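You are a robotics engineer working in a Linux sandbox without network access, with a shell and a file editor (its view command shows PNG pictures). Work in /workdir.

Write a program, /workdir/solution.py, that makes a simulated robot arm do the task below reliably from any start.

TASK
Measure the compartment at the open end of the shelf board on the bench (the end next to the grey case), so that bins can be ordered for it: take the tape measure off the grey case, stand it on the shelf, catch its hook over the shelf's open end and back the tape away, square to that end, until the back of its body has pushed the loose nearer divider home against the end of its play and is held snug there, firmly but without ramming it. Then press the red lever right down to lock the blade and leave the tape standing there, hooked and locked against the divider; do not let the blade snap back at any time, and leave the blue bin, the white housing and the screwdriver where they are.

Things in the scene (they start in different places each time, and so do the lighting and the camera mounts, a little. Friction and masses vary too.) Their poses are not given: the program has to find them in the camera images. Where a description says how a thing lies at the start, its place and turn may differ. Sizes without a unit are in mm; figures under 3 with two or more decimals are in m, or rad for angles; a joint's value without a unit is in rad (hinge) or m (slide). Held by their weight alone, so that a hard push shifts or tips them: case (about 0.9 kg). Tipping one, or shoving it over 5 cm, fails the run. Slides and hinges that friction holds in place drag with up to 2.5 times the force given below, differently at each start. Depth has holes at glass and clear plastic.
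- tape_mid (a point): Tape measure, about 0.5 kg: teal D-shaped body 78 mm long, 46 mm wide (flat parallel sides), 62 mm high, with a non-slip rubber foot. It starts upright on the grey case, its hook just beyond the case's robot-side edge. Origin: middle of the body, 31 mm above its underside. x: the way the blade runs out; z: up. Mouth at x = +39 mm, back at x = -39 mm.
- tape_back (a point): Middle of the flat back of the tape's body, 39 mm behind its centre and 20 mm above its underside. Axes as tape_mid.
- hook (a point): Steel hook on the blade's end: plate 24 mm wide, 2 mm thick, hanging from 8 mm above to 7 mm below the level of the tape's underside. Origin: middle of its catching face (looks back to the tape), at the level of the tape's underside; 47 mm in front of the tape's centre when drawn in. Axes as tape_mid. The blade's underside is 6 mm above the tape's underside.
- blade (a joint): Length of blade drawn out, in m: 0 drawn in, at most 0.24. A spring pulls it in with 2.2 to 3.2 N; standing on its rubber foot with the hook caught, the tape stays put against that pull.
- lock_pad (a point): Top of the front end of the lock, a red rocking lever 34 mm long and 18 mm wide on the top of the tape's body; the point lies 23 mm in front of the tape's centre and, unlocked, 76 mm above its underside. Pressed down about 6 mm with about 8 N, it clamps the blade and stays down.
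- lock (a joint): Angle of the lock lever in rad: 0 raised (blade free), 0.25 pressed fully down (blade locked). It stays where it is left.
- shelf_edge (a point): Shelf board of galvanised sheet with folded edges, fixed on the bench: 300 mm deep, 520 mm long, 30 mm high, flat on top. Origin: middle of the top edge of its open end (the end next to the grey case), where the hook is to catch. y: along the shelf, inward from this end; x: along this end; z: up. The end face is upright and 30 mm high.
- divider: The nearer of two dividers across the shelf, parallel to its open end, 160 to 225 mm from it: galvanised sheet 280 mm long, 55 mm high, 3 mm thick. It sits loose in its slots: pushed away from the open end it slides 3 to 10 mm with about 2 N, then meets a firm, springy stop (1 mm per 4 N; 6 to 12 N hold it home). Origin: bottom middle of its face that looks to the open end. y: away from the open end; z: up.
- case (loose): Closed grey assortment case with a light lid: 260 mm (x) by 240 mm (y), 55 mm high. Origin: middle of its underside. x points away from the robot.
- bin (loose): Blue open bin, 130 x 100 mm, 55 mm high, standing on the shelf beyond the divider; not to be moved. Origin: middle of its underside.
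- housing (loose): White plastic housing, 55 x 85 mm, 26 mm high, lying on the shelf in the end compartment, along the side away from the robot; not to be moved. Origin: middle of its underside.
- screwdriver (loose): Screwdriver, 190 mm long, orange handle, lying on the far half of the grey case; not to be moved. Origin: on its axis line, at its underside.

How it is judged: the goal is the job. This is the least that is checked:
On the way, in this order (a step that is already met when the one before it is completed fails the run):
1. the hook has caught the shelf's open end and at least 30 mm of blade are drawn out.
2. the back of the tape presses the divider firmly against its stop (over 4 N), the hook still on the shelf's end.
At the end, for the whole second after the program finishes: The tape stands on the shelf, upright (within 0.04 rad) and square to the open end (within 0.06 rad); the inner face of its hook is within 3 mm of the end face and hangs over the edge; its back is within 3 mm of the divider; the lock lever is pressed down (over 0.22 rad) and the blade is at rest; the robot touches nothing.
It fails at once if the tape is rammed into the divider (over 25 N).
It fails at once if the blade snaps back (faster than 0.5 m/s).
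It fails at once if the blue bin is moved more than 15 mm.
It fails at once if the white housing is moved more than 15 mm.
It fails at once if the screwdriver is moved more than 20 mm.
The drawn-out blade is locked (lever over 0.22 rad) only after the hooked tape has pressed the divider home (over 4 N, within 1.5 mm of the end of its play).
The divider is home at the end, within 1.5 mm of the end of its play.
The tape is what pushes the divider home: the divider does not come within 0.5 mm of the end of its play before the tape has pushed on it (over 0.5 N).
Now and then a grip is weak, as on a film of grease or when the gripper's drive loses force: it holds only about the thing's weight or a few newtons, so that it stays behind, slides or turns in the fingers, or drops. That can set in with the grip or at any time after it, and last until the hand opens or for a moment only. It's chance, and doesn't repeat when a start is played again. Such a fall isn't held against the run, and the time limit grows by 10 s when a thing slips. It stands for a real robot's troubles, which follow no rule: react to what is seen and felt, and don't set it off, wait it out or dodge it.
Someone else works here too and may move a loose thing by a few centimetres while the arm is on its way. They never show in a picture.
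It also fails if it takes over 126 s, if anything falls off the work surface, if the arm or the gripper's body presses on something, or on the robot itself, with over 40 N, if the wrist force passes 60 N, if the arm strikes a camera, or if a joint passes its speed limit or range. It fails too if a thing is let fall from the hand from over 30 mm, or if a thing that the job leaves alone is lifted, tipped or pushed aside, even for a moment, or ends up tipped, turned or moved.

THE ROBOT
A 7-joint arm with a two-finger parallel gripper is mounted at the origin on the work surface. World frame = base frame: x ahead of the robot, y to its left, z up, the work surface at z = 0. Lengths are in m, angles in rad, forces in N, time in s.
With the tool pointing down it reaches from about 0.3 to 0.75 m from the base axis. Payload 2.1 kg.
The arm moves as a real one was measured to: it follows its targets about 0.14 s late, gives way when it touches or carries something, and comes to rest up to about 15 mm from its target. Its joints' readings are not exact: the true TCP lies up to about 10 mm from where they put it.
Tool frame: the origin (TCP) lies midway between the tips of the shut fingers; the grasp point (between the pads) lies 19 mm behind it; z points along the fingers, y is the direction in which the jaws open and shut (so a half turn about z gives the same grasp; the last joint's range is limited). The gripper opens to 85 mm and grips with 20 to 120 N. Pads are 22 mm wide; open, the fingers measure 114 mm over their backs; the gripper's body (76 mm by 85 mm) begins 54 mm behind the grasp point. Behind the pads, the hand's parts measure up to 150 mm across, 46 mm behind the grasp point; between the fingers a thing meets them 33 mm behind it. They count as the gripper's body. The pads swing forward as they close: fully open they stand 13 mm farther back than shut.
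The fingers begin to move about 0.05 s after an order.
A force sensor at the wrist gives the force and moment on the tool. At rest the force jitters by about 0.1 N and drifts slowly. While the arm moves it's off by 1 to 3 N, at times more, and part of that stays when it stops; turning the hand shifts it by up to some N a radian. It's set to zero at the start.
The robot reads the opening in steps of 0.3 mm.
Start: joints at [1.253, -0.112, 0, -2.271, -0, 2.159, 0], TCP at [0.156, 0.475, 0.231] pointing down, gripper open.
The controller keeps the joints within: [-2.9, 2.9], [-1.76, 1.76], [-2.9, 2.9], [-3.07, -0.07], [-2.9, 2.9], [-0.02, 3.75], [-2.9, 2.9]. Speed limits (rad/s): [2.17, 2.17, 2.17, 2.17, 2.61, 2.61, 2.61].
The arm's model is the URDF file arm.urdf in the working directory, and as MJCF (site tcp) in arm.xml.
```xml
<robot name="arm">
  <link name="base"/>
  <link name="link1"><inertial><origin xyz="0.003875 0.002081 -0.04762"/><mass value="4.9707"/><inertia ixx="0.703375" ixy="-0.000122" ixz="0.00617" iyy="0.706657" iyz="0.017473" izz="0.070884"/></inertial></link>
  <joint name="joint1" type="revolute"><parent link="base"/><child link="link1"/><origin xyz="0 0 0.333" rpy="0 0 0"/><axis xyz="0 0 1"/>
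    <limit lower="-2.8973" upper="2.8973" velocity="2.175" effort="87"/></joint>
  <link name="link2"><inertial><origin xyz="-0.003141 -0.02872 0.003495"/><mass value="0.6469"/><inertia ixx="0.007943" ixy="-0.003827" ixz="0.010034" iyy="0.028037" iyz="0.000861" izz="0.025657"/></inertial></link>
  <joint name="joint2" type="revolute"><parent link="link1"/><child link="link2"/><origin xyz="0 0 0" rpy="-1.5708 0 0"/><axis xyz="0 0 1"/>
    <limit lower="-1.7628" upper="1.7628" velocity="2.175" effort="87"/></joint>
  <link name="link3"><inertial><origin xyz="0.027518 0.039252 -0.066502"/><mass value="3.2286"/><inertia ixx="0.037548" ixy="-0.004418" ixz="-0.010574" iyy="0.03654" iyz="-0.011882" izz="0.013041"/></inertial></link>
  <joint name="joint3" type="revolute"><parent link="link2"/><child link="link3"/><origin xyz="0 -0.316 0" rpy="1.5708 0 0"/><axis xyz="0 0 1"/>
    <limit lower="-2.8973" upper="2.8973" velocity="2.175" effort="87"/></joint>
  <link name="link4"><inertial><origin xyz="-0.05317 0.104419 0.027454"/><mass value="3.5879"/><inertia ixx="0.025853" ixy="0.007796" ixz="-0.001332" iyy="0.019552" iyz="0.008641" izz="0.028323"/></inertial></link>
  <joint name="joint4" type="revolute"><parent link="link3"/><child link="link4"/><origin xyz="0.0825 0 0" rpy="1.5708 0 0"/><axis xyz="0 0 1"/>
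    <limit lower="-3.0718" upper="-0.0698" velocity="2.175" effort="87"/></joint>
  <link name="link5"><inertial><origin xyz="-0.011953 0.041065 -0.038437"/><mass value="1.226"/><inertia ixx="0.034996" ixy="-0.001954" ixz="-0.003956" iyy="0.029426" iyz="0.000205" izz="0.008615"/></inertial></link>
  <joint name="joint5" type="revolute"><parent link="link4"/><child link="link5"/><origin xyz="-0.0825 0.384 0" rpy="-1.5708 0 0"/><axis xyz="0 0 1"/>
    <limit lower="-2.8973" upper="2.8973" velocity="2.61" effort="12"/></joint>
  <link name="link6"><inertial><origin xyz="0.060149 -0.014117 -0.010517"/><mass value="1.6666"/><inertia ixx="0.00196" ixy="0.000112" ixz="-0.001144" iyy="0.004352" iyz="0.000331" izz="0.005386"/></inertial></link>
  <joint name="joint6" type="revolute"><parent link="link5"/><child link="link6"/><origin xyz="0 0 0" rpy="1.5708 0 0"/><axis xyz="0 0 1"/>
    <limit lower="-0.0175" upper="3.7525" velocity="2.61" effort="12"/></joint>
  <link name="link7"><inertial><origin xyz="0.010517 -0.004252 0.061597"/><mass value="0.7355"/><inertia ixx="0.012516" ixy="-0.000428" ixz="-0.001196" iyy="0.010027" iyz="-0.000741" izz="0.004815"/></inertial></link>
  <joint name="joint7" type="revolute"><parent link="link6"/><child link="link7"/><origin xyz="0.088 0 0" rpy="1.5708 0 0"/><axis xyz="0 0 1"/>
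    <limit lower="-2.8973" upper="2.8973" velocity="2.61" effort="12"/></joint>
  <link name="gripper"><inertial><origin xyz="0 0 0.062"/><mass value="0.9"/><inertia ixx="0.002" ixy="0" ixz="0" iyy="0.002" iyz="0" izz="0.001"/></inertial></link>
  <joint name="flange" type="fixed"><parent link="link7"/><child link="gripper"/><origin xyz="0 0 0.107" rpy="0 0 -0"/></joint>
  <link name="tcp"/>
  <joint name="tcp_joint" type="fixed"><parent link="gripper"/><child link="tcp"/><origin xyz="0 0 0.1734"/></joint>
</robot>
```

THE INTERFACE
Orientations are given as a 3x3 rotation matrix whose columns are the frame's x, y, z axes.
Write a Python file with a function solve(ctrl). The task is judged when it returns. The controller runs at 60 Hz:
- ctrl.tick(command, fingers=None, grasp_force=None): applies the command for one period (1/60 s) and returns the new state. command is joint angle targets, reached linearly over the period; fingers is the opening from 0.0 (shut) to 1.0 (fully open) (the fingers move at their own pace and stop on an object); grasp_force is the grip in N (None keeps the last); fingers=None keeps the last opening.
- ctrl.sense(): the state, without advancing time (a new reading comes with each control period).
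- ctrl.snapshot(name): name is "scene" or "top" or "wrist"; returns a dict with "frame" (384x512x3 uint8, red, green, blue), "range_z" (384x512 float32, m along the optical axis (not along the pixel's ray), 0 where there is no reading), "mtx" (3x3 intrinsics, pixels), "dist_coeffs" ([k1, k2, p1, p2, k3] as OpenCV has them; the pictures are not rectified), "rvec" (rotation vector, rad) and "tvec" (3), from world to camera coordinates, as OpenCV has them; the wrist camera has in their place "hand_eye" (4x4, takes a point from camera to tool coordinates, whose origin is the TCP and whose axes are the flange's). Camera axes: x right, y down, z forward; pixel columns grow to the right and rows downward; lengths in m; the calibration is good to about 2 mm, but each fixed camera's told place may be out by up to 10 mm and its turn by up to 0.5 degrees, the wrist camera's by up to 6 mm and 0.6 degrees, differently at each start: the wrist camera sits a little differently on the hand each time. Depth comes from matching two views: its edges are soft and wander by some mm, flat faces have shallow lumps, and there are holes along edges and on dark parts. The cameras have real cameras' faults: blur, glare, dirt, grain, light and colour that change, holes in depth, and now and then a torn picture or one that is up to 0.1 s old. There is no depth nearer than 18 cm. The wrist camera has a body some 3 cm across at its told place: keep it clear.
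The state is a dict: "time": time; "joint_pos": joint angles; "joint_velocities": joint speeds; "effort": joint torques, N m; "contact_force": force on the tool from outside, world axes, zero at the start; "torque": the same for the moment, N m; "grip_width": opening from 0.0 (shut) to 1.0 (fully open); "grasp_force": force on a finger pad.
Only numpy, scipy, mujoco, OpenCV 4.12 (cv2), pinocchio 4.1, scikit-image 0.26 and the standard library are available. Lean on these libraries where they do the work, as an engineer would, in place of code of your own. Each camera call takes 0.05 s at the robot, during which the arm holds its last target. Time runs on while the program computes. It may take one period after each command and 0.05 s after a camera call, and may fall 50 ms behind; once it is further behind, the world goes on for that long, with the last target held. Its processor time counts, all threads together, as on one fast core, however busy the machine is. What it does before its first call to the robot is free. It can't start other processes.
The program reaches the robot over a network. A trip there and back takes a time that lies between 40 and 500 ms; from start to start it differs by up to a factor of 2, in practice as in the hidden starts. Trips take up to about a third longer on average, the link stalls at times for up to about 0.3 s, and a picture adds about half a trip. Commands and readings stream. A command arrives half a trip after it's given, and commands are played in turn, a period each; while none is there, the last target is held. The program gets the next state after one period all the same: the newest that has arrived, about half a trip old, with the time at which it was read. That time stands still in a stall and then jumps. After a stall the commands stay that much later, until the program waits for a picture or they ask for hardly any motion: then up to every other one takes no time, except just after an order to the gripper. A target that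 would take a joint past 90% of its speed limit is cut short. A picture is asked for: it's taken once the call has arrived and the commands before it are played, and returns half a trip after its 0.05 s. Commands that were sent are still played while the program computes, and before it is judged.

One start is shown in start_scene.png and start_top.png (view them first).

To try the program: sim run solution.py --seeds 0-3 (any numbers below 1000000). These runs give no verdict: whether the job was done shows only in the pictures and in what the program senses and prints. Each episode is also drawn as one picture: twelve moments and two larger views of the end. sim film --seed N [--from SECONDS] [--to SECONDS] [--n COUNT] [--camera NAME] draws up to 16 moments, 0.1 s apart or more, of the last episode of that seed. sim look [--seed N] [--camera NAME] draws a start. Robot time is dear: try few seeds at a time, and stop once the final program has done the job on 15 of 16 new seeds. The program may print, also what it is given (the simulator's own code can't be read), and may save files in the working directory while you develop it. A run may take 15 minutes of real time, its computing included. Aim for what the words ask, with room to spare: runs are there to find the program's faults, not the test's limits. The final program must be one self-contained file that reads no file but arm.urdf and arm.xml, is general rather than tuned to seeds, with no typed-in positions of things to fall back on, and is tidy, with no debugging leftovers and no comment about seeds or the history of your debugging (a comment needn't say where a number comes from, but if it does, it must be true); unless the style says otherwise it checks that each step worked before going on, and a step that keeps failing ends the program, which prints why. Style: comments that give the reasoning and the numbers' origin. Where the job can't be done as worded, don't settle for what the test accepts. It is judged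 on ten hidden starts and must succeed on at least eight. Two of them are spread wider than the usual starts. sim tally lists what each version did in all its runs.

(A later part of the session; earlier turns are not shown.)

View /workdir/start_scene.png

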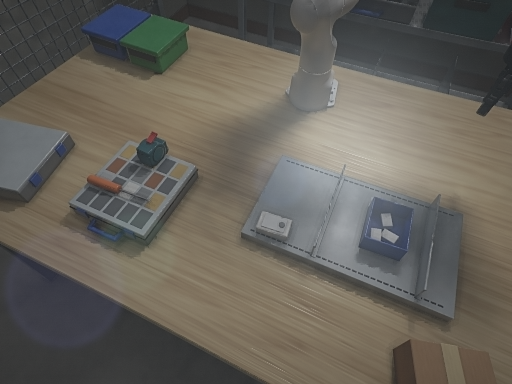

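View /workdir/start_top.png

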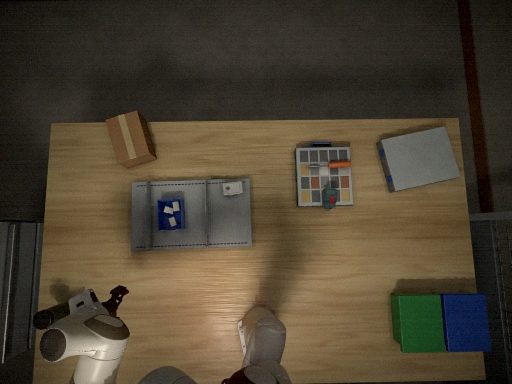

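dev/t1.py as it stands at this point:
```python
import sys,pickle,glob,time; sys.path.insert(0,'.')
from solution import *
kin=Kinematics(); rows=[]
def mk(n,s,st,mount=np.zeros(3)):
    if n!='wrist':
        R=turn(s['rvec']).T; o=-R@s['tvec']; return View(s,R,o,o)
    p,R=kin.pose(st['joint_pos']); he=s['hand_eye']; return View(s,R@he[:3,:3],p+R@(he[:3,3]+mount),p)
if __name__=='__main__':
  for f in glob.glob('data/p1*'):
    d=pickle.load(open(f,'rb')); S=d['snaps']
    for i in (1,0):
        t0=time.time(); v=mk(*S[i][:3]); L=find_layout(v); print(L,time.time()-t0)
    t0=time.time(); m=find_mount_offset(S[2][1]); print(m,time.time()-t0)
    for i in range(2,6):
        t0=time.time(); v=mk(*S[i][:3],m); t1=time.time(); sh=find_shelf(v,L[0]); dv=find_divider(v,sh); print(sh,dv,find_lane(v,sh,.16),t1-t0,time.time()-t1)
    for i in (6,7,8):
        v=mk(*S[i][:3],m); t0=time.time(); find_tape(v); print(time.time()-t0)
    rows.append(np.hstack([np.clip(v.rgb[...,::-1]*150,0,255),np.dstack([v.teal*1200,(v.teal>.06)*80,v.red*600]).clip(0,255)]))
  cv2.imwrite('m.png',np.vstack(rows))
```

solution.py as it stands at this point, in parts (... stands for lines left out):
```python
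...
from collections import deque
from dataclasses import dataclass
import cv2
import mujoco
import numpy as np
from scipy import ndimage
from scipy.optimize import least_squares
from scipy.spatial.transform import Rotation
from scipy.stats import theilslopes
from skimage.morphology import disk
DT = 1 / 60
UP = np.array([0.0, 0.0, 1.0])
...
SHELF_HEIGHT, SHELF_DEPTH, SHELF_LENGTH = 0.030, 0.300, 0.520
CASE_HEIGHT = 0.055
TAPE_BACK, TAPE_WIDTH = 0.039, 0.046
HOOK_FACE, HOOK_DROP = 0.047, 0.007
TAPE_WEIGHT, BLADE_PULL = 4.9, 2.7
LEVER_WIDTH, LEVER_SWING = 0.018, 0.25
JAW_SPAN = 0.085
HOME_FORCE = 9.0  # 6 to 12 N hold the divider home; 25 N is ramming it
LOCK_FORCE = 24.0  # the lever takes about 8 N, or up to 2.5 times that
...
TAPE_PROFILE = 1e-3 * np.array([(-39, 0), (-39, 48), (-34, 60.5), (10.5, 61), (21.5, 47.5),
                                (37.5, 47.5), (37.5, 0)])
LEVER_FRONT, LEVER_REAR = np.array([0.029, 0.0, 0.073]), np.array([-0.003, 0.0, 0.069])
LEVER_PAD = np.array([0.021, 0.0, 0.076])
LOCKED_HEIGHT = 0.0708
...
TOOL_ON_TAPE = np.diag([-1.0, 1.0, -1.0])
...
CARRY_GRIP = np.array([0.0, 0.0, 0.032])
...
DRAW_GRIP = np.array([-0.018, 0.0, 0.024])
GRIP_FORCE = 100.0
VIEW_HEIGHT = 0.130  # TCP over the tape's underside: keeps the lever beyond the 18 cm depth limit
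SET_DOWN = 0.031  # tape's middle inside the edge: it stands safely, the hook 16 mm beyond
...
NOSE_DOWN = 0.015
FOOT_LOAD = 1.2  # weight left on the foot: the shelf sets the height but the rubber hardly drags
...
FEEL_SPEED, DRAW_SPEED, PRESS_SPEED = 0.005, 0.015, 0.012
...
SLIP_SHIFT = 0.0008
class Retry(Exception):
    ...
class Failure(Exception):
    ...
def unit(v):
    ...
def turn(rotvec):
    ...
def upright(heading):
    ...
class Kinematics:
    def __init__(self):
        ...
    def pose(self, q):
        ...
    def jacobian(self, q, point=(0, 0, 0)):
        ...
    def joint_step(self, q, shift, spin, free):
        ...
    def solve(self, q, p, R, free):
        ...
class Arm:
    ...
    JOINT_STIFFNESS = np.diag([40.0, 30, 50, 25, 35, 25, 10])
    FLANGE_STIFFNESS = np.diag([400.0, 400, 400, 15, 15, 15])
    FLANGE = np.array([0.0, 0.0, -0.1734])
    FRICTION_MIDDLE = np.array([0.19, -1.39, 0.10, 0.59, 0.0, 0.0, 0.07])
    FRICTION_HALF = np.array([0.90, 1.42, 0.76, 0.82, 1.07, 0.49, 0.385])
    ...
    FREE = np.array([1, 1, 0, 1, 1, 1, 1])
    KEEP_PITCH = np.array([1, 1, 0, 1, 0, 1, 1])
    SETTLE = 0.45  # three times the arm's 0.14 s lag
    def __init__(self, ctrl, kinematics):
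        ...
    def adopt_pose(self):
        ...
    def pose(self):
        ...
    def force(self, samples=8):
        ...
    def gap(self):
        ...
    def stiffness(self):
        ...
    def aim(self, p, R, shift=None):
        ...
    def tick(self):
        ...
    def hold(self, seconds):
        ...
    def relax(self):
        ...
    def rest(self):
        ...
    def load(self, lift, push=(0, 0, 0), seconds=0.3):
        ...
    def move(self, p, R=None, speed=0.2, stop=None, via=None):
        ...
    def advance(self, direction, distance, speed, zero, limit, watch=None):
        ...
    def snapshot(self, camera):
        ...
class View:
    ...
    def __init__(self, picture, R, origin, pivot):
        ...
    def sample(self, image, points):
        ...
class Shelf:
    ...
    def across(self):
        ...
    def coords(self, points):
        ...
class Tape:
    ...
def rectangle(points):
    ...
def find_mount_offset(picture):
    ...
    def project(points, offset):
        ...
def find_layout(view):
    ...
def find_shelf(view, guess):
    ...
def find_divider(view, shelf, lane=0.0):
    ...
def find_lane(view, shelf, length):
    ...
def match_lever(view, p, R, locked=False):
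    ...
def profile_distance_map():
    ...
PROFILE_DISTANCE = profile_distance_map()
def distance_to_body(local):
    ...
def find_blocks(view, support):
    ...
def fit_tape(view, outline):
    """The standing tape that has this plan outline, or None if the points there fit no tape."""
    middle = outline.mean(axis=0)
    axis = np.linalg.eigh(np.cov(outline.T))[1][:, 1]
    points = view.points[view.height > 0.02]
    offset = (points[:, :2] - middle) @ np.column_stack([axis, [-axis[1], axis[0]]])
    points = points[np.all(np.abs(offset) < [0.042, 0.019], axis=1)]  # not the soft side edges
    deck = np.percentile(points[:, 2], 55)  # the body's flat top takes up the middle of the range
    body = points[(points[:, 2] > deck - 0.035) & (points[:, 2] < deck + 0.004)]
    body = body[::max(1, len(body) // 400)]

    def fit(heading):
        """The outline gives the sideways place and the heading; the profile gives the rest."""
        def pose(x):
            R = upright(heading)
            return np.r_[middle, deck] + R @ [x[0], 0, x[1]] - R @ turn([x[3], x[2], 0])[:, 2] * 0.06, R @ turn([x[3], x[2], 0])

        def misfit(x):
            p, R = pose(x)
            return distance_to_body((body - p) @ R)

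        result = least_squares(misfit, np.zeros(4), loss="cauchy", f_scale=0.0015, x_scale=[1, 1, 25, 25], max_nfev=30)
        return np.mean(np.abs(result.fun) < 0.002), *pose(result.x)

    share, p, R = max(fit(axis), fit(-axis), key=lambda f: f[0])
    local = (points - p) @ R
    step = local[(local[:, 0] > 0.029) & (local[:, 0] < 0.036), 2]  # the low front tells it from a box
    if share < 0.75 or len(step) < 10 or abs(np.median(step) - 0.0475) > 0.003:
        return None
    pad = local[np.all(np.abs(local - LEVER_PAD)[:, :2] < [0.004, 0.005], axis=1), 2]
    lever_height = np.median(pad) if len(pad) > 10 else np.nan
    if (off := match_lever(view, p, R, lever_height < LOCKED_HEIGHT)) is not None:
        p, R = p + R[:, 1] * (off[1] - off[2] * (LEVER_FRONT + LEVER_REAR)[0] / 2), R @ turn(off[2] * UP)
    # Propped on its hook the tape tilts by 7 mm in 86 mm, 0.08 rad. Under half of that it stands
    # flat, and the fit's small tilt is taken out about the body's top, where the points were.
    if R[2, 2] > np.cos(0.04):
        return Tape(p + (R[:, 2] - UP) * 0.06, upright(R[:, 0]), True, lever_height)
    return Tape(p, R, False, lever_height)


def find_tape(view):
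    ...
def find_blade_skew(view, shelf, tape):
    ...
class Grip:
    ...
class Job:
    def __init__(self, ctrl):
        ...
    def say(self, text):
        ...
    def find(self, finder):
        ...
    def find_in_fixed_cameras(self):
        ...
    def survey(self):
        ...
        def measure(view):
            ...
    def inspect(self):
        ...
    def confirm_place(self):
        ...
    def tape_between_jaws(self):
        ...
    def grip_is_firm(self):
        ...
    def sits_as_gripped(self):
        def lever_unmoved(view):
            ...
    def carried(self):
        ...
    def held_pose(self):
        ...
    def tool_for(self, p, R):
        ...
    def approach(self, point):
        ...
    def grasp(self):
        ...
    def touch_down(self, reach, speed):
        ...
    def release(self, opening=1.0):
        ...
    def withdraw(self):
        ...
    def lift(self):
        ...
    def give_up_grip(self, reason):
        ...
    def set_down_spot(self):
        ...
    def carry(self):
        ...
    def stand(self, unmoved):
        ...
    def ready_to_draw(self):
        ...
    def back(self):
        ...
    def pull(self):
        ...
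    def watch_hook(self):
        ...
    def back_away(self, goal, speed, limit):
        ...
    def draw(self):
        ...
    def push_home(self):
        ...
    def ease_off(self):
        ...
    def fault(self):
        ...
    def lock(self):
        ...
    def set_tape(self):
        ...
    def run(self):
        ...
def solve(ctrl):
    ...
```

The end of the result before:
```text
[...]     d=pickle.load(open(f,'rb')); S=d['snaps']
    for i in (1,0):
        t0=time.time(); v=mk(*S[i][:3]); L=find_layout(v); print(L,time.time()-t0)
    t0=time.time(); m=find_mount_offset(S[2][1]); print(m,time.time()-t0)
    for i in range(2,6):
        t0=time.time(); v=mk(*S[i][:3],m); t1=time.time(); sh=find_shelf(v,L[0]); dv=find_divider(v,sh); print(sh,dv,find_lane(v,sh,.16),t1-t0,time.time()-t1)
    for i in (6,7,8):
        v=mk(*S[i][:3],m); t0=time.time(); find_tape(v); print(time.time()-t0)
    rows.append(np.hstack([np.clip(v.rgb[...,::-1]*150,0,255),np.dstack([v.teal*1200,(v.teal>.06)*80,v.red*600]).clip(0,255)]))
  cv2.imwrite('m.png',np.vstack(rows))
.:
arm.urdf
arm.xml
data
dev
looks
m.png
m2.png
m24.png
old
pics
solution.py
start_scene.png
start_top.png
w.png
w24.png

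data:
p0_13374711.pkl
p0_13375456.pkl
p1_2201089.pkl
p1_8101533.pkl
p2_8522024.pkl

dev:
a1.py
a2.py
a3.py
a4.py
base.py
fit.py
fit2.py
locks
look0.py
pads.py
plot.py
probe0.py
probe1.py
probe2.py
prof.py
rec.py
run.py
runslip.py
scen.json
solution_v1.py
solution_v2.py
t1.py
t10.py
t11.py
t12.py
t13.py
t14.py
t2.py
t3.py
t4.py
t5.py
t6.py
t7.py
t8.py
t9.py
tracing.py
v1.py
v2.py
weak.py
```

```bash
cd /workdir && cat -n solution.py | sed -n 896,1100p
```

```bash
cd /workdir && cat > dev/t15.py <<'E'
import sys; sys.path.insert(0,'dev')
from t1 import *
import solution as N, inspect as I
src=I.getsource(N.fit_tape).replace("    if share <","    print('share',share,len(step),np.median(step))\n    if share <"); exec(src,N.__dict__)
S=pickle.load(open('old/s_10996937.pkl','rb'))['snaps']; m=find_mount_offset(S[1][1])
x=S[19]; v=mk(*x[:3],m)
for sup in (CASE_HEIGHT,SHELF_HEIGHT,0):
    xy = v.points[(v.height > sup + 0.04) & (v.height < 0.16)][:, :2]
    corner = v.origin[:2] - 0.4
    plan = np.histogram2d(*(xy - corner).T, bins=400, range=[(0, 0.8)] * 2)[0] > 0
    plan = ndimage.binary_fill_holes(ndimage.binary_closing(plan, iterations=2))
    labels, count = ndimage.label(ndimage.binary_opening(plan, disk(3)))
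    for l in range(1,count+1):
        o=corner+.002*(np.argwhere(labels==l)+.5); c,s,lo=rectangle(o); print(sup,c,np.linalg.norm(s),np.linalg.norm(lo))
    if sup==SHELF_HEIGHT: P=np.hstack([plan*100+(labels>0)*150])[8:392]
print(N.find_tape(v))
cv2.imwrite('m.png',np.hstack([v.frame[...,::-1],cv2.applyColorMap((v.height*2200).clip(0,255).astype('uint8'),cv2.COLORMAP_JET),np.dstack([P]*3).astype('uint8')]))
E
python dev/t15.py; python dev/t14.py 2>&1 | tail -12
```

```text
   896	
   897	    def ease_off(self):
   898	        """Unwind the stop, which would otherwise kick tape and divider back when the jaws open.
   899	
   900	        The joints' friction keeps about 2 N on the divider, little enough for the foot to hold.
   901	        """
   902	        self.arm.adopt_pose()
   903	        self.arm.load(self.arm.lift, self.drag * self.shelf.inward, 0.8)
   904	        self.arm.hold(0.2)
   905	
   906	    def fault(self):
   907	        """What the last picture shows to be wrong with the standing tape, if anything."""
   908	        s, t = self.shelf.coords(self.tape.p)
   909	        skew = find_blade_skew(self.view, self.shelf, self.tape)
   910	        divider = find_divider(self.view, self.shelf, t)
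   911	        if not self.tape.flat or skew is None:
   912	            return "the tape is not standing with its blade hooked"
   913	        if abs(skew) > 0.045:  # 0.06 rad is allowed, and the blade's line is good to about 0.015
   914	            return "the tape is not square to the open end"
   915	        if divider is not None and divider - s - TAPE_BACK > 0.002:
   916	            return "the tape has come away from the divider"
   917	        return None
   918	
   919	    def lock(self):
   920	        arm = self.arm
   921	        for force in (LOCK_FORCE, LOCK_FORCE + 6):
   922	            pad = self.tape.p + self.tape.R @ LEVER_PAD
   923	            arm.fingers = 0.0
   924	            arm.move(pad + 0.025 * UP, self.tape.R @ TOOL_ON_TAPE)
   925	            arm.rest()
   926	            zero = arm.force()
   927	            arm.move(pad + 0.006 * UP, speed=0.04)
   928	            arm.push_point = np.zeros(3)
   929	            # The lever's 6 mm and the arm's give under 30 N (50 mm) fit into 75 mm.
   930	            bottomed = arm.advance(-UP, 0.075, PRESS_SPEED, zero, force)
   931	            arm.rest()
   932	            self.say(f"pressed the lever with {(arm.force() - zero)[2]:.0f} N")
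   933	            sunk = pad[2] - arm.pose()[0][2]
   934	            arm.adopt_pose()
   935	            arm.load(0.0, seconds=0.8)
   936	            arm.move(arm.p + 0.025 * UP, speed=0.04)
   937	            arm.fingers = 1.0
   938	            self.inspect()
   939	            # Where glare leaves no depth on the lever, the fingertips' travel has to tell.
   940	            unseen = np.isnan(self.tape.lever_height)
   941	            if self.tape.lever_height < LOCKED_HEIGHT or (unseen and bottomed and sunk > 0.005):
   942	                return
   943	        raise Failure("the lock lever does not stay down")
   944	
   945	    def set_tape(self):
   946	        """From wherever the tape stands, bring it hooked against the divider."""
   947	        if self.ready_to_draw():
   948	            self.approach(DRAW_GRIP)
   949	        else:
   950	            self.approach(CARRY_GRIP)
   951	            self.grasp()
   952	            self.lift()
   953	            self.stand(self.carry())
   954	            self.release(0.75)  # 9 mm clear of each side is enough to shift the grip
   955	            self.arm.move(self.tape.p + self.tape.R @ DRAW_GRIP, speed=0.04)
   956	        self.grasp()
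   957	        self.draw()
   958	        self.push_home()
   959	        self.ease_off()
   960	
   961	    def run(self):
   962	        self.survey()
   963	        self.inspect()
   964	        self.case_front = upright(self.tape.R[:, 0])[:, 0]  # the hook starts over the case's front edge
   965	        for _ in range(5):
   966	            trouble = None
   967	            try:
   968	                self.set_tape()
   969	            except Retry as retry:
   970	                trouble = str(retry)
   971	            self.release()
   972	            self.withdraw()
   973	            self.inspect()
   974	            if not (trouble := trouble or self.fault()):
   975	                break
   976	            self.say(f"{trouble}; gripping it anew")
   977	        else:
   978	            raise Failure(f"five tries failed, the last because {trouble}")
   979	        self.lock()
   980	        if trouble := self.fault():
   981	            raise Failure(f"after locking, {trouble}")
   982	        length = self.shelf.coords(self.tape.p)[0] + TAPE_BACK
   983	        self.say(f"done: hooked and locked; by the camera the compartment is {length * 1e3:.0f} mm long")
   984	
   985	
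   986	def solve(ctrl):
   987	    try:
   988	        Job(ctrl).run()
   989	    except Failure as reason:
   990	        print(f"Stopped: {reason}")
```

```text
0.055 [0.68121403 0.01827087] 0.018000006675720215 0.036000002175569534
0.03 [0.68953526 0.03501749] 0.06573500172813547 0.08913710691883456
0 [0.68820173 0.03404933] 0.06767344660397857 0.09341149033361404
0 [ 0.78401411 -0.02932912] 0.05660206402652128 0.08881455998076962
share 0.6191646191646192 200 0.05568801221849252
None
old/s_8126999.pkl 26 lost
old/s_8126999.pkl 27 lost
old/s_9898477.pkl 7 lost
old/s_9898477.pkl 8 lost
77 [-0.1035 -0.2566  0.122  -0.      0.0001 -0.0019 -0.2349] [0.8379 0.4052 0.0853 0.0004 0.0009 0.0221 0.3342] [1.6998 1.1695 0.3009 0.0037 0.0083 0.1474 1.1774] time 0.10559196041938954 0.18891406059265137 0.05274844169616699
confirm [[-0.0009 -0.0005 -0.0001  0.0005  0.0013]
 [-0.001  -0.0005 -0.0002  0.0002  0.0005]
 [-0.033  -0.0111  0.      0.009   0.012 ]]
hand 105 [0.46 1.08 1.08 5.18 5.46 5.58 6.06 6.06 6.08 6.08 6.74 6.86 6.86 6.88 6.88]
contrast [-0.03 -0.02 -0.01 -0.   -0.   -0.   -0.   -0.   -0.   -0.   -0.   -0.   -0.   -0.   -0.   -0.   -0.   -0.   -0.   -0.   -0.   -0.   -0.   -0.   -0.   -0.   -0.    0.    0.    0.  ] 438
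yaw 0.0016566002217524992 0.009451861962270214 lever [0.0685 0.0687 0.0687 0.0687 0.0687 0.0687 0.0688 0.0688 0.0688 0.0688 0.0689 0.0689 0.069  0.069  0.069  0.0744 0.0745 0.0747 0.0747 0.0747 0.0749 0.0749 0.0749 0.0749 0.0749 0.075  0.075  0.0751
 0.0752 0.0753 0.0753 0.0754 0.0756 0.0756] gap [-0.0354  0.0001  0.0007  0.0012  0.0014]
```

View /workdir/m.png

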